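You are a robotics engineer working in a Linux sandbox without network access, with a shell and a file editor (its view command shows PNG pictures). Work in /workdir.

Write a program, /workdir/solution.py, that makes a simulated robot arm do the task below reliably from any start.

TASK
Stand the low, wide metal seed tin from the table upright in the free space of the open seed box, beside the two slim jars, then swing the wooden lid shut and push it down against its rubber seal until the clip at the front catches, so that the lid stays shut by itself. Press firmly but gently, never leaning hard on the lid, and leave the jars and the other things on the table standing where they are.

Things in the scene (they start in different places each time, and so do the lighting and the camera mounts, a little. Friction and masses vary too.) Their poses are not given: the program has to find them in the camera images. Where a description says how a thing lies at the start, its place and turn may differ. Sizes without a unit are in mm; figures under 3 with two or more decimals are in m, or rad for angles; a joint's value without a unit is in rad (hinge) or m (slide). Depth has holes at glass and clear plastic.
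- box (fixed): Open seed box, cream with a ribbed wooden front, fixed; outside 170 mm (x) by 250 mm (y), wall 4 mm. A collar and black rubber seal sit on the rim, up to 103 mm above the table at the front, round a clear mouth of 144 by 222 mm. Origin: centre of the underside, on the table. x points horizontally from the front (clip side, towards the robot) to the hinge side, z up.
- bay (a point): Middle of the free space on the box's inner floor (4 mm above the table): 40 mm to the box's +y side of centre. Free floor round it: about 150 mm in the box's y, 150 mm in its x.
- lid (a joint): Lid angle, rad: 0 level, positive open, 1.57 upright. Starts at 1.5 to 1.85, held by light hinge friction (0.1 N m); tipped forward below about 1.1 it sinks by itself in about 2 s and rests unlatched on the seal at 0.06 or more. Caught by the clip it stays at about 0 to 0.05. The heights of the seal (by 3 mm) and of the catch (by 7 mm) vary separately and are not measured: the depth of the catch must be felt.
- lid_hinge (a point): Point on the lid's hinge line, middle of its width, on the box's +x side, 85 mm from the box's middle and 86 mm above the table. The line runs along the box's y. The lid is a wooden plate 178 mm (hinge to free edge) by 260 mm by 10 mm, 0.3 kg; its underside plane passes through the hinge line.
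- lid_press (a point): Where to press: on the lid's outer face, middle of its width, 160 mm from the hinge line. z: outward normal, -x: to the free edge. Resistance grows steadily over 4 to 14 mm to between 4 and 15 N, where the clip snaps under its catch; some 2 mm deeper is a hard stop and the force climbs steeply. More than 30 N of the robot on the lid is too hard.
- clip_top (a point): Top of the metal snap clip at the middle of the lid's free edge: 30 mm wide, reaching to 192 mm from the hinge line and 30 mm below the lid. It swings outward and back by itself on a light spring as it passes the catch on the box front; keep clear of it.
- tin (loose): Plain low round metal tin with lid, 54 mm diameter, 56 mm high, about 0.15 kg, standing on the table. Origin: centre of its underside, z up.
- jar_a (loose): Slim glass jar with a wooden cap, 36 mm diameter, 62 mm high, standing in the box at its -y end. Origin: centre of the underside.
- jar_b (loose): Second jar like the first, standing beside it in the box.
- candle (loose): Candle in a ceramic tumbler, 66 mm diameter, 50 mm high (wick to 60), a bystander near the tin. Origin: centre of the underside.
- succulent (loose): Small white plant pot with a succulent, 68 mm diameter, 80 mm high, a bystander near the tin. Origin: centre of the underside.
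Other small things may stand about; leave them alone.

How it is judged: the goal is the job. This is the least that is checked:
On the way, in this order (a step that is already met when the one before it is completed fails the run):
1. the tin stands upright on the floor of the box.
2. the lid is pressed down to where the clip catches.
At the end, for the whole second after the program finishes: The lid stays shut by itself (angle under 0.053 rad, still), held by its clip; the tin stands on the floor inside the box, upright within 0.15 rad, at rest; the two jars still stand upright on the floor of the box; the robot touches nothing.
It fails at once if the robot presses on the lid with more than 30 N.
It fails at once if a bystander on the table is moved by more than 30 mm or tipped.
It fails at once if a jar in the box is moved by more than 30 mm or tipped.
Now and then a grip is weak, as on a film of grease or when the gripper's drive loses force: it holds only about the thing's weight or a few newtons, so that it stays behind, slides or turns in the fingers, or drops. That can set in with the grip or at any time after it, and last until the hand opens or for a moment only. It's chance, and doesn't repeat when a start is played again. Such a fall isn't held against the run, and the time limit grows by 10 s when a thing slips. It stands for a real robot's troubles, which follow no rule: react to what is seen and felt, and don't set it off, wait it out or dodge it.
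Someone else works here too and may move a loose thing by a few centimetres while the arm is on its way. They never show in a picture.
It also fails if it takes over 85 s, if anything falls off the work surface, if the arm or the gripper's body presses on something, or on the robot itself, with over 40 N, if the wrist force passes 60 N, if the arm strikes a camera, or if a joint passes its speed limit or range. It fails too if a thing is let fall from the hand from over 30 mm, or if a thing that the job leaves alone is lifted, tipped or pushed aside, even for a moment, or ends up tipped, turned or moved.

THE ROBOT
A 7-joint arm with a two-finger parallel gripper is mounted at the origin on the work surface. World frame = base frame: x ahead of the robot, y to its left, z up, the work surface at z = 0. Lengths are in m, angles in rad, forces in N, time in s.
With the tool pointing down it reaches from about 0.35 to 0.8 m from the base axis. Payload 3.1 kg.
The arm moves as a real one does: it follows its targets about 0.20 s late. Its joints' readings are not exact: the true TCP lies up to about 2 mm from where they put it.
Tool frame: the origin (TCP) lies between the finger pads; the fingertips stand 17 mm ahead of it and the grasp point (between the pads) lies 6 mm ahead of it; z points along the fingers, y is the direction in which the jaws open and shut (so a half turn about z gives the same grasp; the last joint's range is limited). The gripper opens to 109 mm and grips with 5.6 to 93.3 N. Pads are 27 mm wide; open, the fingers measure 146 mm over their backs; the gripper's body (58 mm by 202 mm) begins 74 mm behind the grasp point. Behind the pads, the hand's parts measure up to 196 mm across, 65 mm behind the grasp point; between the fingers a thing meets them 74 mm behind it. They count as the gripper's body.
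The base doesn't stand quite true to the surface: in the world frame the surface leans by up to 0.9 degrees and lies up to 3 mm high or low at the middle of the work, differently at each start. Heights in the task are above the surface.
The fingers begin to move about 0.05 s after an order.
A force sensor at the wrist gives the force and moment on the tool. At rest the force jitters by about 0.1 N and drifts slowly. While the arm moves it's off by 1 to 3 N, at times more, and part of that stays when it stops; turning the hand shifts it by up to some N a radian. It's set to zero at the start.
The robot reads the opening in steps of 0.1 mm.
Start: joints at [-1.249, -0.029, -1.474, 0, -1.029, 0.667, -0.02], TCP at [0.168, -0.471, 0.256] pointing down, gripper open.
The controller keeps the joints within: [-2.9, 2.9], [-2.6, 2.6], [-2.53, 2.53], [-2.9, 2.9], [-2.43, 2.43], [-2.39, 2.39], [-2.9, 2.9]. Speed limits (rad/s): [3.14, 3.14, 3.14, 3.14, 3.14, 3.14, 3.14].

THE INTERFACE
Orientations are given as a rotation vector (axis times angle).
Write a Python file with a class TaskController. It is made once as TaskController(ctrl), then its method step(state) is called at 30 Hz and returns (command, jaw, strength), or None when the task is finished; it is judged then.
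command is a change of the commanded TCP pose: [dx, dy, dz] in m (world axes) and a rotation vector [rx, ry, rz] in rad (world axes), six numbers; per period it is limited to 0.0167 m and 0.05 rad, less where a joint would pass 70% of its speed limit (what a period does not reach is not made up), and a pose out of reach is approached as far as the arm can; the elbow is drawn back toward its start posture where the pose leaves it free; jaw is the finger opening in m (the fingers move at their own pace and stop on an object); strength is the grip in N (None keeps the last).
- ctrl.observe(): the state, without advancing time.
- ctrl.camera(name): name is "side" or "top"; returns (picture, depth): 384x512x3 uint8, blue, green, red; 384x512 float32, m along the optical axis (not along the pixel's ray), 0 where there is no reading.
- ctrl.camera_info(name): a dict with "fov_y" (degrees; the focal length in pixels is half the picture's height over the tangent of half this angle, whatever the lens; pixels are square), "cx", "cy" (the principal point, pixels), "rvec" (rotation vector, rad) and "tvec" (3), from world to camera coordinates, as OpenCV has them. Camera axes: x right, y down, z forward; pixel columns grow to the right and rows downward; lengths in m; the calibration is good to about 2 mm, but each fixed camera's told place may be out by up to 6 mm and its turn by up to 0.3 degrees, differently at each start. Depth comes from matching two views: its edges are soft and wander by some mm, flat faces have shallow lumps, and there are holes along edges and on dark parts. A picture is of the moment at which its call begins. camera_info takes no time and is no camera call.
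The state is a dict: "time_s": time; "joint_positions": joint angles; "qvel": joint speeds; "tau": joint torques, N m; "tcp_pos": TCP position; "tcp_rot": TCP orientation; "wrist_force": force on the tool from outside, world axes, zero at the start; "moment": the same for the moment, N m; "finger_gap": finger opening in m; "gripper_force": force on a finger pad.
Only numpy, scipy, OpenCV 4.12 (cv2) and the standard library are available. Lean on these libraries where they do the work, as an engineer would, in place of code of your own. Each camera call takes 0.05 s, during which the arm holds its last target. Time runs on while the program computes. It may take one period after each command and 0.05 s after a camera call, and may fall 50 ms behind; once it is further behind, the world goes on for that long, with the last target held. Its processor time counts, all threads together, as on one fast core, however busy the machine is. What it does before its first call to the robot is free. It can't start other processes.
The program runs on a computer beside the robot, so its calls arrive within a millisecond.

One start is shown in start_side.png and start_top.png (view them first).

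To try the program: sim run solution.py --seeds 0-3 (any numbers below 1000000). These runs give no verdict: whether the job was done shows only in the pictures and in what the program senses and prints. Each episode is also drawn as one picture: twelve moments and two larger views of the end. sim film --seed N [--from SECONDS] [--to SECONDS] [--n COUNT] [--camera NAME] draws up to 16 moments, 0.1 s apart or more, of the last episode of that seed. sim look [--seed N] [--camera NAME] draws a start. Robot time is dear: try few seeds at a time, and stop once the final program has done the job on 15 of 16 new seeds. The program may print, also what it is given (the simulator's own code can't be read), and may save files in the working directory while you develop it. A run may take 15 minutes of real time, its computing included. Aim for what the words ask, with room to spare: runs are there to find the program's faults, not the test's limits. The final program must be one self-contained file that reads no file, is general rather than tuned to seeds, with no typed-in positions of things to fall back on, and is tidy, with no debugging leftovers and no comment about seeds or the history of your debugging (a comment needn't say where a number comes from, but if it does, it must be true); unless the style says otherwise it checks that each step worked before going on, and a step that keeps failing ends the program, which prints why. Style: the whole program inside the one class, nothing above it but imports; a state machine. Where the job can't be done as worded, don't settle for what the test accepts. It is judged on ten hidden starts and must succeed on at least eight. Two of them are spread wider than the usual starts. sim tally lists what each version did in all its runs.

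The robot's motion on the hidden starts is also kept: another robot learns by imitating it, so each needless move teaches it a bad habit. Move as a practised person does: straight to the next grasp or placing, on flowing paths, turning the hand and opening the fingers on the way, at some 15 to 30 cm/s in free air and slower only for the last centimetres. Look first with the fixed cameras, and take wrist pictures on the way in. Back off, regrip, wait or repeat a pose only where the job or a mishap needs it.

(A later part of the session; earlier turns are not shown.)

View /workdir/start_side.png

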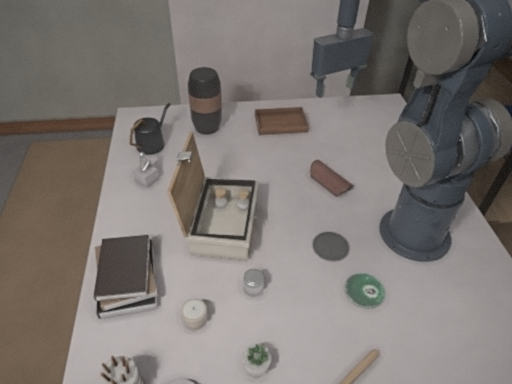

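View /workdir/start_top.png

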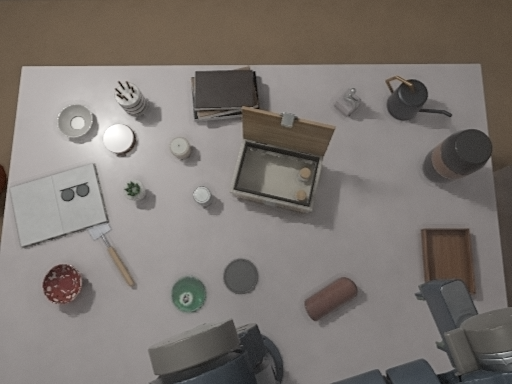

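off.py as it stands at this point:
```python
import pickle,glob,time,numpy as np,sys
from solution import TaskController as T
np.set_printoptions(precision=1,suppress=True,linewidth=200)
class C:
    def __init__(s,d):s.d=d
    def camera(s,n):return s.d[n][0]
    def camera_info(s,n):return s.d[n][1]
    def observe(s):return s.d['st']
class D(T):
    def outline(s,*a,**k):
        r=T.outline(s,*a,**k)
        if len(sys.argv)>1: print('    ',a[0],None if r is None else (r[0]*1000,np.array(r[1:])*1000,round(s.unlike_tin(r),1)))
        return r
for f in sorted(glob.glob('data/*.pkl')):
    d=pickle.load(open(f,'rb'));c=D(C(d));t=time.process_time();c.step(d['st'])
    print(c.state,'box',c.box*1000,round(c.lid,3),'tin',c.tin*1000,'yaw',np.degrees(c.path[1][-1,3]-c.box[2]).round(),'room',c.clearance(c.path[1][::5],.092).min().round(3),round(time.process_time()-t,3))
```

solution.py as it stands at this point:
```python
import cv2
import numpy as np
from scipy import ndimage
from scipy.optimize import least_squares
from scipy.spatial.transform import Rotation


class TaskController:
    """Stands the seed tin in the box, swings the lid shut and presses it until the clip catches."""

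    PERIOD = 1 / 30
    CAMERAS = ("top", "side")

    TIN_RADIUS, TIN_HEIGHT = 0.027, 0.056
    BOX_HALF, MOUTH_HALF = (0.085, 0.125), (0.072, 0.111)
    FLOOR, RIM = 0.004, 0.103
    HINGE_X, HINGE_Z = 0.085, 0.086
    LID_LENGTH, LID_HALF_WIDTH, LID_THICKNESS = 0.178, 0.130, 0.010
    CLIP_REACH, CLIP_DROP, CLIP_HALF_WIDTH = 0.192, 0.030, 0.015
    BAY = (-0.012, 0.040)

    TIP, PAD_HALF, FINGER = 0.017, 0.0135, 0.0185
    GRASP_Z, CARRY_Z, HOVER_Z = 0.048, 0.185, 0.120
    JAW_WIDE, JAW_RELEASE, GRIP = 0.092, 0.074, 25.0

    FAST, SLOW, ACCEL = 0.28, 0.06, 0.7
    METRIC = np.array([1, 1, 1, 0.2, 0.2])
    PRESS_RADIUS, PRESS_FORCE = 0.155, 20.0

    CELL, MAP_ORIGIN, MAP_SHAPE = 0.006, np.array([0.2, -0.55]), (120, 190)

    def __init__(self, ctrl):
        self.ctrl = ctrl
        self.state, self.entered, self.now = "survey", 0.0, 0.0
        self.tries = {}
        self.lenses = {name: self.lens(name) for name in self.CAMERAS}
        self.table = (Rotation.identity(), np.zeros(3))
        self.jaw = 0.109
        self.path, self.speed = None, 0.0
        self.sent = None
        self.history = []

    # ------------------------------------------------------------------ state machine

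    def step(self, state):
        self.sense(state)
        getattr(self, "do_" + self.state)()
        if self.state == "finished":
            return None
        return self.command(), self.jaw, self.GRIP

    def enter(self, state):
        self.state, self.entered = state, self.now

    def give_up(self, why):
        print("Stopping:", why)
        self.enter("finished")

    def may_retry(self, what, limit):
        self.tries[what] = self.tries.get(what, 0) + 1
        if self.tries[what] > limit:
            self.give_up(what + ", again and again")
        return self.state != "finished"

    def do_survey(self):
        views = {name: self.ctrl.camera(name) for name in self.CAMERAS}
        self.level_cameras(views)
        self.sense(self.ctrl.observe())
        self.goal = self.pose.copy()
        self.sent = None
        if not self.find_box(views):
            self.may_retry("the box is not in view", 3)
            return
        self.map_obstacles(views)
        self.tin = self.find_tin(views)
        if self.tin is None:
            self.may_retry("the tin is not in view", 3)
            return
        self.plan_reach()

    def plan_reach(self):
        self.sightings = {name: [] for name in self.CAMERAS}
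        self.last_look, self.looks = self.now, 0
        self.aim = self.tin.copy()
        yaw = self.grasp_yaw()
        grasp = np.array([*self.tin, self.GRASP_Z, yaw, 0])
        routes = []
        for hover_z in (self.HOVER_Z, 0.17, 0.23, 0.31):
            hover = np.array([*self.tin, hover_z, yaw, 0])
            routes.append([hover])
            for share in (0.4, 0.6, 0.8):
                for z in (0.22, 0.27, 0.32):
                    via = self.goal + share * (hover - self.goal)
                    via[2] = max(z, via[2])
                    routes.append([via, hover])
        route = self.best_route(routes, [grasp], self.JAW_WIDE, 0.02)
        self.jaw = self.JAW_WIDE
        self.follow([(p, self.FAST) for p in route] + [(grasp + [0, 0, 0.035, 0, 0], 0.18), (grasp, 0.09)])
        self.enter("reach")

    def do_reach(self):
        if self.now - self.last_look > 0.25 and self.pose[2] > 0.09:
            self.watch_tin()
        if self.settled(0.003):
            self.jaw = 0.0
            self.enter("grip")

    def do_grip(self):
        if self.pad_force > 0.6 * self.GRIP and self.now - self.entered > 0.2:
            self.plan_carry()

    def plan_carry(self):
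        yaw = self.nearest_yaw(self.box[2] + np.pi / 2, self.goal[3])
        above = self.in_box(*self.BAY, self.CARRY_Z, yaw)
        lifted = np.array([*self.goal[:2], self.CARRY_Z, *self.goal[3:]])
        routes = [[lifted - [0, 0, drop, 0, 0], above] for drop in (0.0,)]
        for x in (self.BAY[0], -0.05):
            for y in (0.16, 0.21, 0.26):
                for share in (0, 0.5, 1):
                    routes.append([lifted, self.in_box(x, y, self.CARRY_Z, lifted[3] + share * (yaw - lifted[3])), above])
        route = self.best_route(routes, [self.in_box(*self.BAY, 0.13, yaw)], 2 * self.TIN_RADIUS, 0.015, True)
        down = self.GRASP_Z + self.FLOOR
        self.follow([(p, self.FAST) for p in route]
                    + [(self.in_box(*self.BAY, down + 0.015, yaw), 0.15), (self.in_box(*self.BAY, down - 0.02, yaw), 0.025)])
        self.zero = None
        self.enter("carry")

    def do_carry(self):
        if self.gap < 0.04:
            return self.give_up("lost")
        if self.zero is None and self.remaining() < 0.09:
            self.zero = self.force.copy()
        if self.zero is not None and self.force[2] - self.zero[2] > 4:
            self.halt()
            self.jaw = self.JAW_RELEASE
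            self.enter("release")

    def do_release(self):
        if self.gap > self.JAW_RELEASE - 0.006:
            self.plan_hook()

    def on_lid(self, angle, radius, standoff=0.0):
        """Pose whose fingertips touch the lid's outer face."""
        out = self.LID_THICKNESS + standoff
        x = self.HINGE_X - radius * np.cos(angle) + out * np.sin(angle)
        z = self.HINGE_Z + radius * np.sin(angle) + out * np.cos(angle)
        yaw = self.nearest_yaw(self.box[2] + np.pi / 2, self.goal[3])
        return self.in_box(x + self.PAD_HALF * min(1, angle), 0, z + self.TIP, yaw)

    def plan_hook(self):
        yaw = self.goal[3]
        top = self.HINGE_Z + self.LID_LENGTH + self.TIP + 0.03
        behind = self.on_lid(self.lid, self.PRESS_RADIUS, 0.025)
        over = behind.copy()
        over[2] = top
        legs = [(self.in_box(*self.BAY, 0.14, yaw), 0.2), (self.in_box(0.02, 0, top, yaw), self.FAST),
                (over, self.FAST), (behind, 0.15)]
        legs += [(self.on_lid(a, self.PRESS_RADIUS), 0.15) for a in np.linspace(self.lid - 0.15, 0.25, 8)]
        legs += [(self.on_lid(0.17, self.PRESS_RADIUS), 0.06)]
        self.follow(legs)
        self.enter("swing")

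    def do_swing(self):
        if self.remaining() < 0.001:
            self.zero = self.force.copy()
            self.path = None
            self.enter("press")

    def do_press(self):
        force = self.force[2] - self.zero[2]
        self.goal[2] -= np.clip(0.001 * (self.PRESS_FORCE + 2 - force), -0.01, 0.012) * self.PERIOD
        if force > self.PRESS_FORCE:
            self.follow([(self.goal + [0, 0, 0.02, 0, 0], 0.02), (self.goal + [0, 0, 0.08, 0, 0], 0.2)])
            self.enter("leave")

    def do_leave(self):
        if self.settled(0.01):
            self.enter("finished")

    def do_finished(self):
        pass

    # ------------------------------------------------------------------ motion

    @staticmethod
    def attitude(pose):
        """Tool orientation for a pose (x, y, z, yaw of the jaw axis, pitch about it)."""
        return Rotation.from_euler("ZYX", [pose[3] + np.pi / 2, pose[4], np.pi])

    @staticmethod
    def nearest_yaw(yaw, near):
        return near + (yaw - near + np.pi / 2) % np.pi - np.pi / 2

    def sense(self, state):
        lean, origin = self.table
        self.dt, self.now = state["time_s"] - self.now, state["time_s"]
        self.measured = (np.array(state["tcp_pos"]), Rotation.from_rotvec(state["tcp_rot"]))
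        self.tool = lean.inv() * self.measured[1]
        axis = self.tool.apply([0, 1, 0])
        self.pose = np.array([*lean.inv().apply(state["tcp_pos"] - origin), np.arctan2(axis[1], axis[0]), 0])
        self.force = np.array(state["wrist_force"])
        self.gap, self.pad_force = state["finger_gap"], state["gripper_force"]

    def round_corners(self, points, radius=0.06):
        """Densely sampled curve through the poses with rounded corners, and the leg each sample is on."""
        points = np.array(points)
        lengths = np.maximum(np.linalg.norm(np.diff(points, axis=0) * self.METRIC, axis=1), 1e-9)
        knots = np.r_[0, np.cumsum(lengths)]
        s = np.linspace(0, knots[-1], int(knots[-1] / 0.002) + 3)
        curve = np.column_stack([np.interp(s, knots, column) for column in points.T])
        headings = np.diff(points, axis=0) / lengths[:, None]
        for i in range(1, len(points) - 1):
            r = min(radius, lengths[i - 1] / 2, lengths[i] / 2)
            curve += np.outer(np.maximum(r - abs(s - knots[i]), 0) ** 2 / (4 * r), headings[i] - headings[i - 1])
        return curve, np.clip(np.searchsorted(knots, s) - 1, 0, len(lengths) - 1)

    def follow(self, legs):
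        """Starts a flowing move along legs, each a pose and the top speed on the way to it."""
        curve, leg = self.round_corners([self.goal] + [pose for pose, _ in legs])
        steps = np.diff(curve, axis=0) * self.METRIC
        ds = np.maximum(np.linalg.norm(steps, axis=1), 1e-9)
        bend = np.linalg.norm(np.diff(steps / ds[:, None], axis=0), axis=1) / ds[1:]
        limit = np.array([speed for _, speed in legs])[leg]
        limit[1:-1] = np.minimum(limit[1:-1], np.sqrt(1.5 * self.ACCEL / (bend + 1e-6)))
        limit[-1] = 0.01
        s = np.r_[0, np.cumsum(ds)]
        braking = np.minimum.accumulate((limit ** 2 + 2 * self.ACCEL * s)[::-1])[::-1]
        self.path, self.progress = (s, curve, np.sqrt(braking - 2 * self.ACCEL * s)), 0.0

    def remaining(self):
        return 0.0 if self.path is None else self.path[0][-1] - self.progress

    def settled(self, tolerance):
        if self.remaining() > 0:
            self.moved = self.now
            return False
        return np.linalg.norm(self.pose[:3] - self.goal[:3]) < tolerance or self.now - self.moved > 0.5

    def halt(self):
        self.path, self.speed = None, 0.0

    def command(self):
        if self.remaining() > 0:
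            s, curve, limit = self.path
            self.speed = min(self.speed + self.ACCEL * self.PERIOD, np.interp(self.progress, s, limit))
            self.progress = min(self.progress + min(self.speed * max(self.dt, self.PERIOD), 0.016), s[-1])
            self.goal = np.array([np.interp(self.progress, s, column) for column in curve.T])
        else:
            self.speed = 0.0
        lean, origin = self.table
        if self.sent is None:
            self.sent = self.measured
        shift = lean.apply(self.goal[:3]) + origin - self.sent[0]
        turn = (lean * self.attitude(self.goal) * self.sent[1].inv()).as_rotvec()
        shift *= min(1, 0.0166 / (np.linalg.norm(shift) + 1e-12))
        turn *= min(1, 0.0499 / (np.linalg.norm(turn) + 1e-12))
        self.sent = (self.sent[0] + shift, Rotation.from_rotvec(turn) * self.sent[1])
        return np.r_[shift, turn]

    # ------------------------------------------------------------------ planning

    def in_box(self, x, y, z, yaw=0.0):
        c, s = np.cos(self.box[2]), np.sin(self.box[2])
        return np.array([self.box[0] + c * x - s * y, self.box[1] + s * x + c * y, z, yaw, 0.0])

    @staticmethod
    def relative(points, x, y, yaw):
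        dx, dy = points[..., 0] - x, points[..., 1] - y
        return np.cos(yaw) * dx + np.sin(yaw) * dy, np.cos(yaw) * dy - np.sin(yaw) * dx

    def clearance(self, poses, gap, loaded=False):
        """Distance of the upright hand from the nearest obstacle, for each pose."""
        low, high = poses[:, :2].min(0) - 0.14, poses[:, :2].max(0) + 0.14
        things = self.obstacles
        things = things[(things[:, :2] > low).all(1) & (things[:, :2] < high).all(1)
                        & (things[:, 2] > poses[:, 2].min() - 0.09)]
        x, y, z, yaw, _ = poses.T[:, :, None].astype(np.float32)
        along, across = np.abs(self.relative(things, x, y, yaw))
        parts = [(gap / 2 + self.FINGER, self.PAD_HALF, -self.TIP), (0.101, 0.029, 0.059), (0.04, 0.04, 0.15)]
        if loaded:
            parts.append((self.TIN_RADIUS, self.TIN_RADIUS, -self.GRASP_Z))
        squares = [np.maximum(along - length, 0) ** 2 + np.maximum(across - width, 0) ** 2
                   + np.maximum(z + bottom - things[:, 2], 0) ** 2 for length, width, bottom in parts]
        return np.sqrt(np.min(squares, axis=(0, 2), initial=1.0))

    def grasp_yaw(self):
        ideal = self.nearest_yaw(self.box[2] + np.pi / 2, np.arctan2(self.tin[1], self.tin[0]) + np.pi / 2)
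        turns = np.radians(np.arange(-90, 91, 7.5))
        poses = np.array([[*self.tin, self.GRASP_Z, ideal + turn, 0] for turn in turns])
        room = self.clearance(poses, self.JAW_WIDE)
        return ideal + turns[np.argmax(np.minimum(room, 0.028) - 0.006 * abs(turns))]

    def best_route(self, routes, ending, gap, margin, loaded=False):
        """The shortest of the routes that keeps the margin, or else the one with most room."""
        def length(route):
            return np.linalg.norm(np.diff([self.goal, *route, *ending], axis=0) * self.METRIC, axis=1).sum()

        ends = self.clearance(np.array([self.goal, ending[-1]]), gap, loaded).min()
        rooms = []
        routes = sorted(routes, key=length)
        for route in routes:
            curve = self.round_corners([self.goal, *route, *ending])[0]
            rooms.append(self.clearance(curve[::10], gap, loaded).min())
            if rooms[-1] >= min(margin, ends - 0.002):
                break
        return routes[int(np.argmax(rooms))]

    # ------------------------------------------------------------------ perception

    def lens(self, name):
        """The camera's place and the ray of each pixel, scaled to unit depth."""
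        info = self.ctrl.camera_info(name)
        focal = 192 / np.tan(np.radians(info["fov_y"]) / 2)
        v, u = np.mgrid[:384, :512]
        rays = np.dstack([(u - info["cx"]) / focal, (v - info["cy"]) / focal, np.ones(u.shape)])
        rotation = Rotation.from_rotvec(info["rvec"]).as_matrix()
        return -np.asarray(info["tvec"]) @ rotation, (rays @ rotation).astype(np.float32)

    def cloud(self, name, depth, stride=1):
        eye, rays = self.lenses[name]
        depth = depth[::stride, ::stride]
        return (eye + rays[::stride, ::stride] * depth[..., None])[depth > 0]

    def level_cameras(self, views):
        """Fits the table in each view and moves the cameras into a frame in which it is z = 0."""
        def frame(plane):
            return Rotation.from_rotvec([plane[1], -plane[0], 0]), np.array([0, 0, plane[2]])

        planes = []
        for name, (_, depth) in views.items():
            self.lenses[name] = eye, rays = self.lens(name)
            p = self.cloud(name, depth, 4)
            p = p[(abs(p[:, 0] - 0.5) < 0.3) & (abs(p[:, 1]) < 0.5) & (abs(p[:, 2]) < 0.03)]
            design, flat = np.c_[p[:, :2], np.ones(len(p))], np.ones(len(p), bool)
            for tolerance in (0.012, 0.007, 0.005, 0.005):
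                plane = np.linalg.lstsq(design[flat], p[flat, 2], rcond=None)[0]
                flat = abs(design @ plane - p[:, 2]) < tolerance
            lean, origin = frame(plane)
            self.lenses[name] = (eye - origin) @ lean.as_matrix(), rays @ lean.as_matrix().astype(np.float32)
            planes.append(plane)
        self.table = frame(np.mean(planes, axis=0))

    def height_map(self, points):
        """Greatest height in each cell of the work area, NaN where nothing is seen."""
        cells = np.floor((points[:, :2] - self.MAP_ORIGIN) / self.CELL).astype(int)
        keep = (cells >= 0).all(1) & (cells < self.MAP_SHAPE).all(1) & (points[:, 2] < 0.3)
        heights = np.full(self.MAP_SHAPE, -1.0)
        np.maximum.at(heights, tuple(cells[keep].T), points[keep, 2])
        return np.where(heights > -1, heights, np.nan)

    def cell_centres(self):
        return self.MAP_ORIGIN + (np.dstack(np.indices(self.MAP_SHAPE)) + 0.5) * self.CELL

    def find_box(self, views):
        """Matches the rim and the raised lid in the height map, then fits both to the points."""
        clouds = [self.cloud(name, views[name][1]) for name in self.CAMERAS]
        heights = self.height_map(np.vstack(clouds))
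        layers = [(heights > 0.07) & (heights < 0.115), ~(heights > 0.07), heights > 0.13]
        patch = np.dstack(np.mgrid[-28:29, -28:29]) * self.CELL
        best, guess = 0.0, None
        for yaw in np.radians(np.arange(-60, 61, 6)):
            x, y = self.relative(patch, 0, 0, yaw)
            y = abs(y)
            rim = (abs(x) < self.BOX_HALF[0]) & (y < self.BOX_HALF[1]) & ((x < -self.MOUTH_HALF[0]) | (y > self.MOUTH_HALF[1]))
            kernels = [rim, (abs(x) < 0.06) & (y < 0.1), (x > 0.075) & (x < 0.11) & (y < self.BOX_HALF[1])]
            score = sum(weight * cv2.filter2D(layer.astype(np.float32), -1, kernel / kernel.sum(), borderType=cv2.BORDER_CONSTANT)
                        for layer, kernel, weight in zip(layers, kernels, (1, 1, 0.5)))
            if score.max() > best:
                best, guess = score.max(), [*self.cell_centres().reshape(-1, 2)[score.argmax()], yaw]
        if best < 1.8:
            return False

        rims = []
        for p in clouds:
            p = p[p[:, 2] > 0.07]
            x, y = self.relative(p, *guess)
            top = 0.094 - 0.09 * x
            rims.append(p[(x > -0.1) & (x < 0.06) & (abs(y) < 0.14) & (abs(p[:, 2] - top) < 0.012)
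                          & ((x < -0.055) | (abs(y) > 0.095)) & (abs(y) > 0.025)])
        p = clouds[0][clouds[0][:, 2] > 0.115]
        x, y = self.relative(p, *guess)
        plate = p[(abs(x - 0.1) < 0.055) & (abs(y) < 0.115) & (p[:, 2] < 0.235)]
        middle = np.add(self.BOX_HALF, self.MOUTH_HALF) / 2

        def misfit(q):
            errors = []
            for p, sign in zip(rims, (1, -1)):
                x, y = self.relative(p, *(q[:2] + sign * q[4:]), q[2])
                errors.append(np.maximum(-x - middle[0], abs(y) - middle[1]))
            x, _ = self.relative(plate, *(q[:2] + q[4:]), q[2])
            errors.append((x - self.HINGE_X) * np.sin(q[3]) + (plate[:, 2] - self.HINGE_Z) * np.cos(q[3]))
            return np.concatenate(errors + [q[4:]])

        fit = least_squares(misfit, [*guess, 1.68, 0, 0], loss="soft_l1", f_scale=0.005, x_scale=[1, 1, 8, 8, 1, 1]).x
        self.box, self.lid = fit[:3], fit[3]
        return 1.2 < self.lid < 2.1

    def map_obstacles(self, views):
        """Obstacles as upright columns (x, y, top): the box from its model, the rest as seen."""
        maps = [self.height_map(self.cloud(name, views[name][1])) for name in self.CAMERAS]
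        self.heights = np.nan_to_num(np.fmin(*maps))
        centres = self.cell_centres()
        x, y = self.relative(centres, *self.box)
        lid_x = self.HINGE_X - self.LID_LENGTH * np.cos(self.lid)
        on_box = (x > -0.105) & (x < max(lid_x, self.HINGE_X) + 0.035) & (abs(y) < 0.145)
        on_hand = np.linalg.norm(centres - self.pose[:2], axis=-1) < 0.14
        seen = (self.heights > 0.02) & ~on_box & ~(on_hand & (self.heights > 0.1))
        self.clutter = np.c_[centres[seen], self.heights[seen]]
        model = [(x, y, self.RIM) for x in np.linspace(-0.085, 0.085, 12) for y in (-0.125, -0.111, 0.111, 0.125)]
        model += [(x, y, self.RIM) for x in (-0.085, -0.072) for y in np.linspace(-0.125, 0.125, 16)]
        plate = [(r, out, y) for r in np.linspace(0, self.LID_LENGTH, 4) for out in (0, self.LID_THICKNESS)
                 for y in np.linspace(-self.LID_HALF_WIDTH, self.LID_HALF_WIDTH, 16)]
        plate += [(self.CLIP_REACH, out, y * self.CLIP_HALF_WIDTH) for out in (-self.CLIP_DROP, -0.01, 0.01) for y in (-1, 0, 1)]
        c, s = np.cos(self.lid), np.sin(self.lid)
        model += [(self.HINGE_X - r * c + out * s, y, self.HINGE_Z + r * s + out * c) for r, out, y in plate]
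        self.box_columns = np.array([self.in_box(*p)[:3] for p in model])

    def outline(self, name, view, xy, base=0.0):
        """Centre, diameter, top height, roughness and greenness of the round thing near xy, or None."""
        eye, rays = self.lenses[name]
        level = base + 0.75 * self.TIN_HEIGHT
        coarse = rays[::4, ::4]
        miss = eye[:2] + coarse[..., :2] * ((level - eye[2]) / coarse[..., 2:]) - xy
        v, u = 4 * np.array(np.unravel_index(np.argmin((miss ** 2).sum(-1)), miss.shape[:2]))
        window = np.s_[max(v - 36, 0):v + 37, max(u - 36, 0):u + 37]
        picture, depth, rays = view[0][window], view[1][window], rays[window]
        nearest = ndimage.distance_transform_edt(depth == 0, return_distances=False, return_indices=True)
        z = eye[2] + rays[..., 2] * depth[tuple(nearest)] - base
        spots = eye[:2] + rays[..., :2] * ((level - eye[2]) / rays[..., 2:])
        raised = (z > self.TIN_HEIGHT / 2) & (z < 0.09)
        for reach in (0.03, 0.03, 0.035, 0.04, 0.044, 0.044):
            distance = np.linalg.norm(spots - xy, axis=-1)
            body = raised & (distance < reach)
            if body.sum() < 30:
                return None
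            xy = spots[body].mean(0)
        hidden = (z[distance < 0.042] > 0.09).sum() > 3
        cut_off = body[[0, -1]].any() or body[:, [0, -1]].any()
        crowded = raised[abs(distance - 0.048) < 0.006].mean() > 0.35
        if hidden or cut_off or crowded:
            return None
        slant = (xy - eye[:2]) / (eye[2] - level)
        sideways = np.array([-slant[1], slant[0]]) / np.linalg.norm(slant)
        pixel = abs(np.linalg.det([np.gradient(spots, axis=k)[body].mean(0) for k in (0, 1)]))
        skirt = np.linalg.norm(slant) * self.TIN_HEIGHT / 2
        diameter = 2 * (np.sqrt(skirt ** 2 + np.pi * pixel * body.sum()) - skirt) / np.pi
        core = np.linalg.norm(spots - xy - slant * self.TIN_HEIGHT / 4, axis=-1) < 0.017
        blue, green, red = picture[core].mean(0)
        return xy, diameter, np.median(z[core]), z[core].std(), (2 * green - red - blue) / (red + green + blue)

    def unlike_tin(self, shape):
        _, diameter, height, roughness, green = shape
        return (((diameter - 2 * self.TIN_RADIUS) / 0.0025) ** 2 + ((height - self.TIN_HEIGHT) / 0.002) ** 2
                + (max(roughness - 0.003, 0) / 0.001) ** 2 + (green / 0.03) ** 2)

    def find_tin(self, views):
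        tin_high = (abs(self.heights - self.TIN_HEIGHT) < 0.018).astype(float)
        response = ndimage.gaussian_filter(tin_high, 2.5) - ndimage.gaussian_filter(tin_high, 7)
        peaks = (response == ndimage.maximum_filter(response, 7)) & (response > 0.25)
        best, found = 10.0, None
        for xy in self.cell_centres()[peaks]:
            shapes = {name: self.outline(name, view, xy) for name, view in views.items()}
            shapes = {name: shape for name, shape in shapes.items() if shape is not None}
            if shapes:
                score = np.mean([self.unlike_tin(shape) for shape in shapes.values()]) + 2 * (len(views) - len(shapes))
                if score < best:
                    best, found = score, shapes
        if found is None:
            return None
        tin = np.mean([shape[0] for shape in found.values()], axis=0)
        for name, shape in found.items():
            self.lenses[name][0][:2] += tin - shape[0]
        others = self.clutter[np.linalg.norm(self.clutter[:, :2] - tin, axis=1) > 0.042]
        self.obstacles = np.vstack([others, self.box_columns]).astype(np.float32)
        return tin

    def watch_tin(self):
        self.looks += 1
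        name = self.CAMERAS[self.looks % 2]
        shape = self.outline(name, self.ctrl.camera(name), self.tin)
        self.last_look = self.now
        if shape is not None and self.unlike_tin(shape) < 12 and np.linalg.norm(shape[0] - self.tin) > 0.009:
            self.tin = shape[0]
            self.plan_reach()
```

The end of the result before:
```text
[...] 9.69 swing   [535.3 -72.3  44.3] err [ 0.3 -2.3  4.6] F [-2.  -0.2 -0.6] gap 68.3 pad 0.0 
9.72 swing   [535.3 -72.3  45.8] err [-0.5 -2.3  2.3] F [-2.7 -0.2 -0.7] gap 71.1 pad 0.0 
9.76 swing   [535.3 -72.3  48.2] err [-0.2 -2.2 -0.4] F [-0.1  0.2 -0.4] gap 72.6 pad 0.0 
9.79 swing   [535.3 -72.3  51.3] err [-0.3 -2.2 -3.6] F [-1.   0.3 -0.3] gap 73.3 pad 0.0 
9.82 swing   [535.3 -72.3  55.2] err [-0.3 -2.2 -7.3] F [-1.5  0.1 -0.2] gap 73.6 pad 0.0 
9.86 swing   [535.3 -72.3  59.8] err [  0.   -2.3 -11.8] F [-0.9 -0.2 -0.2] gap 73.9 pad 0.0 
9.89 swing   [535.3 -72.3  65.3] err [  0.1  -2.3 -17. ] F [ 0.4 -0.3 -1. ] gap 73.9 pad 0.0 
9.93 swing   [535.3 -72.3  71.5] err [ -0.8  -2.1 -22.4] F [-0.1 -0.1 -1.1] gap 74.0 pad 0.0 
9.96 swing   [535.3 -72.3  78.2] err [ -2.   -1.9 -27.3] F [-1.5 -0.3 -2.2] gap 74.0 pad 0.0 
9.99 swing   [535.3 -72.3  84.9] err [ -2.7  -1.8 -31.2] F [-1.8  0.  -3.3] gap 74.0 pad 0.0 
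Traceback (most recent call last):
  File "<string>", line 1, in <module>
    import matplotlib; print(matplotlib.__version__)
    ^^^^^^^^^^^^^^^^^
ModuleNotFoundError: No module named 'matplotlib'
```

```bash
cd /workdir; cat > lag.py <<'E'
import pickle,numpy as np
for n in ('1209329','1236730'):
    L=pickle.load(open('logs/%s.pkl'%n,'rb'))['log'];t=np.array([x[0] for x in L]);g=np.array([x[2][:3] for x in L]);p=np.array([x[3][:3] for x in L])
    for a,b in((.2,.2),(.1,.3),(.1,.27),(.12,.25),(.15,.25),(.15,.22)):
        m=np.mean([[np.interp(t-d,t,c) for c in g.T] for d in np.linspace(a,b,7)],0).T
        e=(p-m)[t>1];e-=np.median(e,0);print(a,b,np.percentile(np.linalg.norm(e,axis=1),[50,90,100])*1000)
E
python3 lag.py
```

```text
0.2 0.2 [ 3.23497857  7.61611854 13.08157245]
0.1 0.3 [ 3.17379358  7.45522909 11.28127782]
0.1 0.27 [ 5.16942068 11.22926224 15.0648821 ]
0.12 0.25 [ 5.2010777  11.13598358 15.54300886]
0.15 0.25 [ 3.1921148   7.58655115 12.48238491]
0.15 0.22 [ 5.28847364 10.89247742 16.26522023]
0.2 0.2 [ 3.54643705  9.4014087  13.65986082]
0.1 0.3 [ 3.51459809  9.14080268 12.12513569]
0.1 0.27 [ 5.62719323 12.54278146 15.60682846]
0.12 0.25 [ 5.85214186 12.5941793  16.05359083]
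0.15 0.25 [ 3.49150695  9.4051733  13.09825652]
0.15 0.22 [ 5.82488879 12.62658658 16.74010547]
```

```bash
cd /workdir; cat > rt.py <<'E'
import numpy as np
from scipy.spatial.transform import Rotation as R
class TaskController:
    def __init__(s,c):
        s.p=np.array([.168,-.471,.256]);s.w=[(.3,-.35,.34),(.7,-.1,.34),(.78,-.1,.34),(.84,-.1,.34),(.92,-.1,.34),(.6,-.1,.34),(.33,.1,.3),(.3,.1,.13),(.26,.08,.13),(.22,.07,.2),(.35,.1,.3)];s.k=0
    def step(s,st):
        if not s.w:return None
        d=np.array(s.w[0])-s.p;n=np.linalg.norm(d)
        if n<1e-6:
            s.k+=1
            if s.k>15:
                print(s.w.pop(0),np.round(st['tcp_pos'],4),np.round(R.from_rotvec(st['tcp_rot']).apply([0,0,1]),3),np.round(st['joint_positions'],2));s.k=0
        d*=min(1,.008/(n+1e-9));s.p+=d
        return np.r_[d,0,0,0],.1,None
E
sim run rt.py --seeds 3
```

```text
seed 3: stopped at 12.67 s: the arm or the gripper's body pressed on something with over 40 N (12.67 s)
  peaks (forces smoothed over 0.04 s; joint_speed as a share of its limit): {'wrist_N': 47.73, 'joint_speed': 0.59}
  printed:
    (0.3, -0.35, 0.34) [ 0.2986 -0.3506  0.339 ] [-0.     0.001 -1.   ] [-0.89 -0.14 -1.4   0.   -1.11  0.77  0.34]
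    (0.7, -0.1, 0.34) [ 0.699  -0.1011  0.3395] [-0.    -0.001 -1.   ] [-0.16  0.63 -0.61 -0.   -0.7   1.2   1.07]
    (0.78, -0.1, 0.34) [ 0.778  -0.1005  0.3406] [ 0.002 -0.    -1.   ] [-0.14  1.03 -0.15  0.   -0.3   1.66  1.09]
    (0.84, -0.1, 0.34) [ 0.8012 -0.0976  0.3328] [ 0.028 -0.004 -1.   ] [-0.13  1.19 -0.    0.   -0.    1.92  1.1 ]
    (0.92, -0.1, 0.34) [ 0.829  -0.0913  0.3101] [ 0.078 -0.009 -0.997] [-0.12  1.22 -0.    0.   -0.    1.85  1.11]
    (0.6, -0.1, 0.34) [ 0.5334 -0.0914  0.3116] [ 0.078 -0.009 -0.997] [-0.19 -0.09 -1.5   0.01 -0.68  0.98  1.04]
    (0.33, 0.1, 0.3) [0.2631 0.1076 0.2714] [ 0.078 -0.009 -0.997] [ 0.42 -0.85 -2.03 -0.04 -1.25  0.65  1.64]
    (0.3, 0.1, 0.13) [0.2332 0.1083 0.1024] [ 0.079 -0.009 -0.997] [ 0.48 -0.95 -2.42 -0.04 -1.31  0.29  1.71]
    (0.26, 0.08, 0.13) [0.1934 0.0886 0.1017] [ 0.079 -0.009 -0.997] [ 0.48 -1.09 -2.47 -0.04 -1.53  0.17  1.71]
seed 3 drawn, picture: /workdir/pics/film_17_3.png
1 run
```

```bash
cd /workdir; python3 - <<'E'
s=open('solution.py').read()
a=s.index('    TIP, PAD_HALF');b=s.index('    # ------------------------------------------------------------------ motion')
s=s[:a]+'''    START_TCP, LAG, EASY_REACH = (0.168, -0.471, 0.256), 0.22, 0.74
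    TIP, PAD_HALF, FINGER = 0.017, 0.0135, 0.0185
    GRASP_Z, CARRY_Z, HOVER_Z, LOOK_Z = 0.048, 0.185, 0.120, 0.27
    JAW_WIDE, JAW_RELEASE, GRIP = 0.098, 0.074, 18.0

    FAST, ACCEL = 0.28, 0.7
    METRIC = np.array([1, 1, 1, 0.2, 0.2])
    PRESS_RADIUS, PRESS_LIMIT = 0.155, 17.5

    CELL, MAP_ORIGIN, MAP_SHAPE = 0.006, np.array([0.2, -0.55]), (120, 190)

    def __init__(self, ctrl):
        self.ctrl = ctrl
        self.state, self.entered, self.now = "survey", 0.0, 0.0
        self.tries = {}
        self.lenses = {}
        self.table = (Rotation.identity(), np.zeros(3))
        self.jaw = 0.109
        self.path, self.speed, self.moved = None, 0.0, 0.0
        self.goal = self.sent = None
        self.trail, self.loads = deque(maxlen=16), deque(maxlen=9)

    # ------------------------------------------------------------------ state machine

    def step(self, state):
        self.sense(state)
        getattr(self, "do_" + self.state)()
        if self.state == "finished":
            return None
        return self.command(), self.jaw, self.GRIP

    def enter(self, state):
        self.state, self.entered = state, self.now

    def give_up(self, why):
        print("Stopping:", why)
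        self.enter("finished")

    def may_retry(self, trouble, limit):
        self.tries[trouble] = self.tries.get(trouble, 0) + 1
        if self.tries[trouble] > limit:
            self.give_up(f"{trouble} ({limit + 1} times)")
        return self.state != "finished"

    def do_survey(self):
        views = self.look()
        self.level_cameras(views)
        self.sense(self.ctrl.observe())
        lean, origin = self.table
        self.goal = np.r_[lean.inv().apply(self.START_TCP - origin), self.pose[3:]]
        if self.sent is None:
            self.sent = (np.array(self.START_TCP), self.attitude(self.goal))
        if not self.find_box(views):
            self.may_retry("the open box was not found", 3)
            return
        self.map_obstacles(views)
        self.tin = self.find_tin(views)
        if self.tin is None:
            self.may_retry("the tin was not found", 3)
            return
        self.last_look, self.camera = self.now, "top"
        self.plan_reach(self.square)

    def plan_reach(self, preferred_yaw):
        yaw = self.grasp_yaw(preferred_yaw)
        self.grasp = np.array([*self.tin, self.GRASP_Z, yaw, 0])
        routes = []
        for hover_z in (self.HOVER_Z, 0.17, 0.23, 0.31):
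            hover = self.at_height(self.grasp, hover_z)
            routes.append([hover])
            for share in (0.4, 0.6, 0.8):
                via = self.goal + share * (hover - self.goal)
                routes += [[self.at_height(via, z), hover] for z in (0.22, 0.27, 0.32) if z > via[2]]
        route = self.best_route(routes, self.grasp, self.JAW_WIDE, 0.025)
        self.jaw = self.JAW_WIDE
        self.follow([(pose, self.FAST) for pose in route]
                    + [(self.at_height(self.grasp, 0.08), 0.18), (self.grasp, 0.1)])
        self.enter("reach")

    def do_reach(self):
        if self.now - self.last_look > 0.2 and self.pose[2] > 0.1 and self.remaining() < 0.5:
            self.watch_tin()
        elif self.jolt() > 12:
            self.start_search("the hand bumped into something on its way to the tin")
        elif self.settled(0.003):
            self.jaw = 0.0
            self.enter("grip")

    def holding(self):
        return abs(self.gap - 2 * self.TIN_RADIUS) < 0.005

    def do_grip(self):
        if self.holding() and self.pad_force > 0.6 * self.GRIP:
            self.plan_carry()
        elif self.now - self.entered > 0.9:
            self.start_search("the fingers got no hold of the tin")

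    def plan_carry(self):
        above = self.in_box(*self.BAY, self.CARRY_Z)
        lifted = self.at_height(self.goal, self.CARRY_Z)
        routes = [[lifted, above]]
        for x in (self.BAY[0], -0.05):
            for y in (0.16, 0.21, 0.26):
                for share in (0, 0.5, 1):
                    via = self.in_box(x, y, self.CARRY_Z)
                    via[3] += share * (lifted[3] - via[3])
                    routes.append([lifted, via, above])
        route = self.best_route(routes, self.at_height(above, 0.13), self.gap, 0.02, loaded=True)
        self.landing = self.GRASP_Z + self.FLOOR
        self.follow([(pose, self.FAST) for pose in route]
                    + [(self.at_height(above, self.landing + rise), speed)
                       for rise, speed in ((0.025, 0.18), (0.006, 0.06), (-0.007, 0.015))])
        self.enter("carry")

    def do_carry(self):
        low = self.remaining() < 0.045 and self.pose[2] < self.landing + 0.028
        if self.gap < 0.04:
            self.start_search("the tin slipped from the fingers")
        elif low and (self.jolt() > 4 or self.settled(0.001)):
            self.halt()
            self.jaw = self.JAW_RELEASE
            self.enter("release")

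    def start_search(self, trouble):
        if self.may_retry(trouble, 3):
            self.halt()
            self.jaw = self.JAW_RELEASE if self.over_box(self.pose) else self.JAW_WIDE
            self.follow([(self.at_height(self.goal, self.LOOK_Z), self.FAST)])
            self.enter("search")

    def do_search(self):
        if self.settled(0.01):
            self.look()
            self.follow([(np.array([0.3, -0.35, 0.32, self.goal[3], 0]), self.FAST)])
            self.enter("aside")

    def do_aside(self):
        if self.settled(0.01):
            self.look()
            self.give_up("lost")

    def do_release(self):
        if self.gap > self.JAW_RELEASE - 0.008:
            self.plan_swing()
        elif self.now - self.entered > 2:
            self.give_up("the fingers do not open")

    def on_lid(self, angle, standoff=0.0):
        """Pose whose fingertips touch the lid's outer face, one on either side of the clip."""
        out = self.LID_THICKNESS + standoff
        x = self.HINGE_X - self.PRESS_RADIUS * np.cos(angle) + out * np.sin(angle)
        z = self.HINGE_Z + self.PRESS_RADIUS * np.sin(angle) + out * np.cos(angle)
        pose = self.in_box(x + self.PAD_HALF * min(1, angle), 0, z + self.TIP)
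        pose[4] = np.clip((np.hypot(*pose[:2]) - self.EASY_REACH) / 0.3, 0, 0.35)
        return pose

    def plan_swing(self):
        top = self.HINGE_Z + self.LID_LENGTH + self.TIP + 0.03
        behind = self.on_lid(self.lid, 0.025)
        legs = [(self.at_height(self.goal, max(self.goal[2], 0.15)), 0.22), (self.in_box(0.015, 0.01, top), self.FAST),
                (self.at_height(behind, top), self.FAST), (behind, 0.18)]
        legs += [(self.on_lid(angle), 0.16) for angle in np.linspace(self.lid - 0.15, 0.3, 8)]
        self.follow(legs + [(self.on_lid(0.16), 0.08)])
        self.enter("swing")

    def do_swing(self):
        if self.remaining() == 0:
            self.start_press()

    def start_press(self):
        self.zero, self.stroke = np.median(self.loads), []
        self.enter("press")

    def do_press(self):
        """Creeps down until the force shows the hard stop that lies just past the catch."""
        force = self.loads[-1] - self.zero
        if self.stroke or self.pad_force > 0.3 or force > 2:
            self.stroke.append((self.pose[2], force))
            speed = 0.006 - 0.00024 * np.clip(force, 0, 15)
        else:
            self.zero += 0.2 * force
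            speed = 0.014
        self.goal[2] -= speed * self.PERIOD
        earlier = [f for z, f in self.stroke if z < self.pose[2] + 0.0005]
        if force > self.PRESS_LIMIT or (len(self.stroke) > 8 and force - min(earlier) > 4):
            self.deepest = self.goal[2] = self.pose[2]
            self.enter("ease")
        elif self.pose[2] < self.on_lid(-0.06)[2]:
            self.give_up("the lid is not under the fingers")

    def do_ease(self):
        """Lets go slowly: a caught lid follows the fingers up only as far as the catch."""
        self.deepest = min(self.deepest, self.pose[2])
        self.goal[2] += 0.012 * self.PERIOD
        rebound = self.pose[2] - self.deepest
        if self.loads[-1] - self.zero > 1.2 and rebound < 0.02:
            return
        if rebound < 0.0045 and self.deepest < self.on_lid(0.1)[2]:
            self.follow([(self.at_height(self.goal, self.goal[2] + 0.05), 0.2)])
            self.enter("leave")
        elif self.may_retry("the clip did not catch", 2):
            self.goal[2] = self.pose[2]
            self.start_press()

    def do_leave(self):
        if self.settled(0.005):
            self.enter("finished")

'''+s[b:]
s=s.replace("import cv2\n","from collections import deque\n\nimport cv2\n",1)
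a=s.index('    @staticmethod\n    def nearest_yaw');b=s.index('    def round_corners')
s=s[:a]+'''    @staticmethod
    def at_height(pose, z):
        return np.r_[pose[:2], z, pose[3:]]

    def sense(self, state):
        lean, origin = self.table
        self.dt, self.now = state["time_s"] - self.now, state["time_s"]
        self.tool = lean.inv() * Rotation.from_rotvec(state["tcp_rot"])
        axis = self.tool.apply([0, 1, 0])
        self.pose = np.array([*lean.inv().apply(state["tcp_pos"] - origin), np.arctan2(axis[1], axis[0]), 0])
        self.loads.append(state["wrist_force"][2])
        self.gap, self.pad_force = state["finger_gap"], state["gripper_force"]

    def jolt(self):
        """Sudden rise of the upward force on the hand."""
        return self.loads[-1] - np.median(self.loads)

'''+s[b:]
s=s.replace('''        self.path, self.progress = (s,''','''        self.moved = self.now
        self.path, self.progress = (s,''')
s=s.replace('''        if self.remaining() > 0:
            self.moved = self.now
            return False
        return np.linalg.norm(self.pose[:3] - self.goal[:3]) < tolerance or self.now - self.moved > 0.5
''','''        near = np.linalg.norm(self.pose[:3] - self.goal[:3]) < tolerance
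        return self.remaining() == 0 and (near or self.now - self.moved > 0.8)
''')
s=s.replace('''        self.path, self.speed = None, 0.0

''','''        self.path, self.speed = None, 0.0
        self.goal[2] = max(self.goal[2], self.pose[2])

    def resync(self):
        """Takes in any part of the commands that the arm did not carry out."""
        self.trail.append(np.r_[self.now, self.goal])
        trail = np.array(self.trail)
        expected = np.array([np.interp(self.now - self.LAG, trail[:, 0], column) for column in trail.T[1:]])
        spread = np.ptp(trail[:, 1:], axis=0)
        off = self.pose[:3] - expected[:3]
        twist = (self.tool * self.attitude(expected).inv()).as_rotvec()
        position, rotation = self.sent
        if len(trail) == self.trail.maxlen and np.linalg.norm(off) > 0.004 + 0.15 * np.linalg.norm(spread[:3]):
            position = position + 0.06 * off
        if len(trail) == self.trail.maxlen and np.linalg.norm(twist) > 0.015 + 0.15 * spread[3:].sum():
            rotation = Rotation.from_rotvec(0.06 * twist) * rotation
        self.sent = (position, rotation)

''')
s=s.replace('''            self.goal = np.array([np.interp(self.progress, s, column) for column in curve.T])
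''','''            self.goal = np.array([np.interp(self.progress, s, column) for column in curve.T])
            self.moved = self.now
''')
s=s.replace('''        if self.sent is None:
            self.sent = self.measured
''','''        self.resync()
''')
s=s.replace('''    def in_box(self, x, y, z, yaw=0.0):
''','''    def in_box(self, x, y, z):
''').replace("s * x + c * y, z, yaw, 0.0])\n","""s * x + c * y, z, self.square, 0.0])

    def over_box(self, point):
        return np.all(np.abs(self.relative(point, *self.box)) < self.BOX_HALF)
""")
s=s.replace("self.box, self.lid = fit[:3], fit[3]","self.box, self.lid, self.square = fit[:3], fit[3], fit[2] + np.pi / 2")
a=s.index('    def grasp_yaw');b=s.index('    # ------------------------------------------------------------------ perception')
s=s[:a]+'''    def grasp_yaw(self, preferred):
        """Jaw direction with room for the hand, as near to the preferred one as may be."""
        yaws = preferred + np.radians(np.arange(-90, 91, 7.5))
        yaws = yaws[abs(np.arctan2(self.tin[1], self.tin[0]) + np.pi / 2 - yaws) < 2.4]
        room = self.clearance(np.array([[*self.tin, self.GRASP_Z, yaw, 0] for yaw in yaws]), self.JAW_WIDE)
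        return yaws[np.argmax(np.minimum(room, 0.022) - 0.006 * abs(yaws - preferred))]

    def best_route(self, routes, end, gap, margin, loaded=False):
        """The shortest of the routes that keeps the margin, or else the one with most room."""
        def length(route):
            return np.linalg.norm(np.diff([self.goal, *route, end], axis=0) * self.METRIC, axis=1).sum()

        margin = min(margin, self.clearance(np.array([self.goal, end]), gap, loaded).min() - 0.002)
        routes, rooms = sorted(routes, key=length), []
        for route in routes:
            curve = self.round_corners([self.goal, *route, end])[0]
            rooms.append(self.clearance(curve[::10], gap, loaded).min())
            if rooms[-1] >= margin:
                break
        return routes[int(np.argmax(rooms))]

'''+s[b:]
s=s.replace('''    def lens(self, name):''','''    def look(self):
        return {name: self.ctrl.camera(name) for name in self.CAMERAS}

    def lens(self, name):''')
a=s.index('    def watch_tin')
s=s[:a]+'''    def watch_tin(self):
        """Checks on the way that the tin still stands where it did, and steers to it if not."""
        view = self.ctrl.camera(self.camera)
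        self.last_look = self.now
        around = 0.04 * np.exp(1j * np.pi / 3 * np.arange(6))
        for offset in [0, *around]:
            shape = self.outline(self.camera, view, self.tin + [offset.real, offset.imag])
            if shape is not None and self.unlike_tin(shape) < 9:
                if np.linalg.norm(shape[0] - self.tin) > 0.006:
                    self.tin = shape[0]
                    self.plan_reach(self.grasp[3])
                return
        self.camera = "side" if self.camera == "top" else "top"
        self.last_look -= 0.1
'''
open('solution.py','w').write(s)
E
cat > mk.sh <<'E'
(cat solution.py devtail.py; echo VERB=${1:-0}; cat ${2:-/dev/null}) > dev.py
E
OMP_NUM_THREADS=1 python3 off.py; sh mk.sh 0;  sim run dev.py --seeds 1,2,4,5,6,7,9,11
```

```text
reach box [ 439.1 -283.  -299.5] 1.539 tin [570.9 342.5] yaw 90.0 room 0.049 0.252
reach box [ 462.8 -101.  -345.6] 1.769 tin [508.8 161.9] yaw 90.0 room 0.024 0.221
reach box [516.5 -78.8 283.4] 1.643 tin [466.2 137.3] yaw 30.0 room 0.022 0.226
reach box [ 548.4 -112.    29.3] 1.546 tin [645.1 294.5] yaw 90.0 room 0.04 0.242
reach box [ 476.8  -44.1 -313. ] 1.578 tin [512.5 323.7] yaw 82.0 room 0.024 0.222
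reach box [ 539.2 -106.3 -152.5] 1.511 tin [564.7 139.2] yaw 90.0 room 0.02 0.225
reach box [ 411.7 -244.3 -100.6] 1.624 tin [528.4 260.3] yaw 128.0 room 0.028 0.217
reach box [ 526.5   -5.5 -198.9] 1.784 tin [560.6 257.2] yaw 90.0 room 0.039 0.223
reach box [456.2 -93.5 156.2] 1.643 tin [614.  174.6] yaw 90.0 room 0.03 0.252
reach box [ 570.3 -164.7  150.4] 1.813 tin [686.3 113.9] yaw 90.0 room 0.027 0.245
reach box [ 533.4 -184.8 -251.8] 1.785 tin [573.1 132.9] yaw 90.0 room 0.026 0.249
reach box [ 383.3 -269.  -331.9] 1.55 tin [477.3 244.4] yaw 112.0 room 0.024 0.214
seed 1: stopped at 0.10 s: the program stopped with an error, or used up its computing time (0.1 s)
  peaks (forces smoothed over 0.04 s; joint_speed as a share of its limit): {'wrist_N': 0.36, 'joint_speed': 0.0}
  printed:
    Traceback (most recent call last):
      File "/workdir/dev.py", line 582, in step
        r=_Base.step(s, st)
      File "/workdir/dev.py", line 50, in step
        getattr(self, "do_" + self.state)()
        ~~~~~~~~~~~~~~~~~~~~~~~~~~~~~~~~~^^
      File "/workdir/dev.py", line 85, in do_survey
        self.plan_reach(self.square)
        ~~~~~~~~~~~~~~~^^^^^^^^^^^^^
      File "/workdir/dev.py", line 101, in plan_reach
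        self.enter("reach")
        ~~~~~~~~~~^^^^^^^^^
      File "/workdir/dev.py", line 575, in enter
        print('%.2f %s'%(s.now,st), np.round(s.pose,3), 'gap %.4f'%s.gap, 'F',np.round(s.force,1))
                                                                                       ^^^^^^^
    AttributeError: 'TaskController' object has no attribute 'force'
seed 2: stopped at 0.10 s: the program stopped with an error, or used up its computing time (0.1 s)
  peaks (forces smoothed over 0.04 s; joint_speed as a share of its limit): {'wrist_N': 0.41, 'joint_speed': 0.0}
  printed:
    Traceback (most recent call last):
      File "/workdir/dev.py", line 582, in step
        r=_Base.step(s, st)
      File "/workdir/dev.py", line 50, in step
        getattr(self, "do_" + self.state)()
        ~~~~~~~~~~~~~~~~~~~~~~~~~~~~~~~~~^^
      File "/workdir/dev.py", line 85, in do_survey
        self.plan_reach(self.square)
        ~~~~~~~~~~~~~~~^^^^^^^^^^^^^
      File "/workdir/dev.py", line 101, in plan_reach
        self.enter("reach")
        ~~~~~~~~~~^^^^^^^^^
      File "/workdir/dev.py", line 575, in enter
        print('%.2f %s'%(s.now,st), np.round(s.pose,3), 'gap %.4f'%s.gap, 'F',np.round(s.force,1))
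                                                                                       ^^^^^^^
    AttributeError: 'TaskController' object has no attribute 'force'
seed 4: stopped at 0.10 s: the program stopped with an error, or used up its computing time (0.1 s)
  peaks (forces smoothed over 0.04 s; joint_speed as a share of its limit): {'wrist_N': 0.38, 'joint_speed': 0.0}
  printed:
    Traceback (most recent call last):
      File "/workdir/dev.py", line 582, in step
        r=_Base.step(s, st)
      File "/workdir/dev.py", line 50, in step
        getattr(self, "do_" + self.state)()
        ~~~~~~~~~~~~~~~~~~~~~~~~~~~~~~~~~^^
      File "/workdir/dev.py", line 85, in do_survey
        self.plan_reach(self.square)
        ~~~~~~~~~~~~~~~^^^^^^^^^^^^^
      File "/workdir/dev.py", line 101, in plan_reach
        self.enter("reach")
        ~~~~~~~~~~^^^^^^^^^
      File "/workdir/dev.py", line 575, in enter
        print('%.2f %s'%(s.now,st), np.round(s.pose,3), 'gap %.4f'%s.gap, 'F',np.round(s.force,1))
                                                                                       ^^^^^^^
    AttributeError: 'TaskController' object has no attribute 'force'
seed 5: stopped at 0.10 s: the program stopped with an error, or used up its computing time (0.1 s)
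  peaks (forces smoothed over 0.04 s; joint_speed as a share of its limit): {'wrist_N': 0.07, 'joint_speed': 0.0}
  printed:
    Traceback (most recent call last):
      File "/workdir/dev.py", line 582, in step
        r=_Base.step(s, st)
      File "/workdir/dev.py", line 50, in step
        getattr(self, "do_" + self.state)()
        ~~~~~~~~~~~~~~~~~~~~~~~~~~~~~~~~~^^
      File "/workdir/dev.py", line 85, in do_survey
        self.plan_reach(self.square)
        ~~~~~~~~~~~~~~~^^^^^^^^^^^^^
      File "/workdir/dev.py", line 101, in plan_reach
        self.enter("reach")
        ~~~~~~~~~~^^^^^^^^^
      File "/workdir/dev.py", line 575, in enter
        print('%.2f %s'%(s.now,st), np.round(s.pose,3), 'gap %.4f'%s.gap, 'F',np.round(s.force,1))
                                                                                       ^^^^^^^
    AttributeError: 'TaskController' object has no attribute 'force'
seed 6: stopped at 0.10 s: the program stopped with an error, or used up its computing time (0.1 s)
  peaks (forces smoothed over 0.04 s; joint_speed as a share of its limit): {'wrist_N': 0.34, 'joint_speed': 0.0}
  printed:
    Traceback (most recent call last):
      File "/workdir/dev.py", line 582, in step
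        r=_Base.step(s, st)
      File "/workdir/dev.py", line 50, in step
        getattr(self, "do_" + self.state)()
        ~~~~~~~~~~~~~~~~~~~~~~~~~~~~~~~~~^^
      File "/workdir/dev.py", line 85, in do_survey
        self.plan_reach(self.square)
        ~~~~~~~~~~~~~~~^^^^^^^^^^^^^
      File "/workdir/dev.py", line 101, in plan_reach
        self.enter("reach")
        ~~~~~~~~~~^^^^^^^^^
      File "/workdir/dev.py", line 575, in enter
        print('%.2f %s'%(s.now,st), np.round(s.pose,3), 'gap %.4f'%s.gap, 'F',np.round(s.force,1))
                                                                                       ^^^^^^^
    AttributeError: 'TaskController' object has no attribute 'force'
seed 7: stopped at 0.10 s: the program stopped with an error, or used up its computing time (0.1 s)
  peaks (forces smoothed over 0.04 s; joint_speed as a share of its limit): {'wrist_N': 0.06, 'joint_speed': 0.0}
  printed:
    Traceback (most recent call last):
      File "/workdir/dev.py", line 582, in step
        r=_Base.step(s, st)
      File "/workdir/dev.py", line 50, in step
        getattr(self, "do_" + self.state)()
        ~~~~~~~~~~~~~~~~~~~~~~~~~~~~~~~~~^^
      File "/workdir/dev.py", line 85, in do_survey
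        self.plan_reach(self.square)
        ~~~~~~~~~~~~~~~^^^^^^^^^^^^^
      File "/workdir/dev.py", line 101, in plan_reach
        self.enter("reach")
        ~~~~~~~~~~^^^^^^^^^
      File "/workdir/dev.py", line 575, in enter
        print('%.2f %s'%(s.now,st), np.round(s.pose,3), 'gap %.4f'%s.gap, 'F',np.round(s.force,1))
                                                                                       ^^^^^^^
    AttributeError: 'TaskController' object has no attribute 'force'
seed 9: stopped at 0.10 s: the program stopped with an error, or used up its computing time (0.1 s)
  peaks (forces smoothed over 0.04 s; joint_speed as a share of its limit): {'wrist_N': 0.4, 'joint_speed': 0.0}
  printed:
    Traceback (most recent call last):
      File "/workdir/dev.py", line 582, in step
        r=_Base.step(s, st)
      File "/workdir/dev.py", line 50, in step
        getattr(self, "do_" + self.state)()
        ~~~~~~~~~~~~~~~~~~~~~~~~~~~~~~~~~^^
      File "/workdir/dev.py", line 85, in do_survey
        self.plan_reach(self.square)
        ~~~~~~~~~~~~~~~^^^^^^^^^^^^^
      File "/workdir/dev.py", line 101, in plan_reach
        self.enter("reach")
        ~~~~~~~~~~^^^^^^^^^
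      File "/workdir/dev.py", line 575, in enter
        print('%.2f %s'%(s.now,st), np.round(s.pose,3), 'gap %.4f'%s.gap, 'F',np.round(s.force,1))
                                                                                       ^^^^^^^
    AttributeError: 'TaskController' object has no attribute 'force'
seed 11: stopped at 0.10 s: the program stopped with an error, or used up its computing time (0.1 s)
  peaks (forces smoothed over 0.04 s; joint_speed as a share of its limit): {'wrist_N': 0.07, 'joint_speed': 0.0}
  printed:
    Traceback (most recent call last):
      File "/workdir/dev.py", line 582, in step
        r=_Base.step(s, st)
      File "/workdir/dev.py", line 50, in step
        getattr(self, "do_" + self.state)()
        ~~~~~~~~~~~~~~~~~~~~~~~~~~~~~~~~~^^
      File "/workdir/dev.py", line 85, in do_survey
        self.plan_reach(self.square)
        ~~~~~~~~~~~~~~~^^^^^^^^^^^^^
      File "/workdir/dev.py", line 101, in plan_reach
        self.enter("reach")
        ~~~~~~~~~~^^^^^^^^^
      File "/workdir/dev.py", line 575, in enter
        print('%.2f %s'%(s.now,st), np.round(s.pose,3), 'gap %.4f'%s.gap, 'F',np.round(s.force,1))
                                                                                       ^^^^^^^
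    AttributeError: 'TaskController' object has no attribute 'force'
8 run
```

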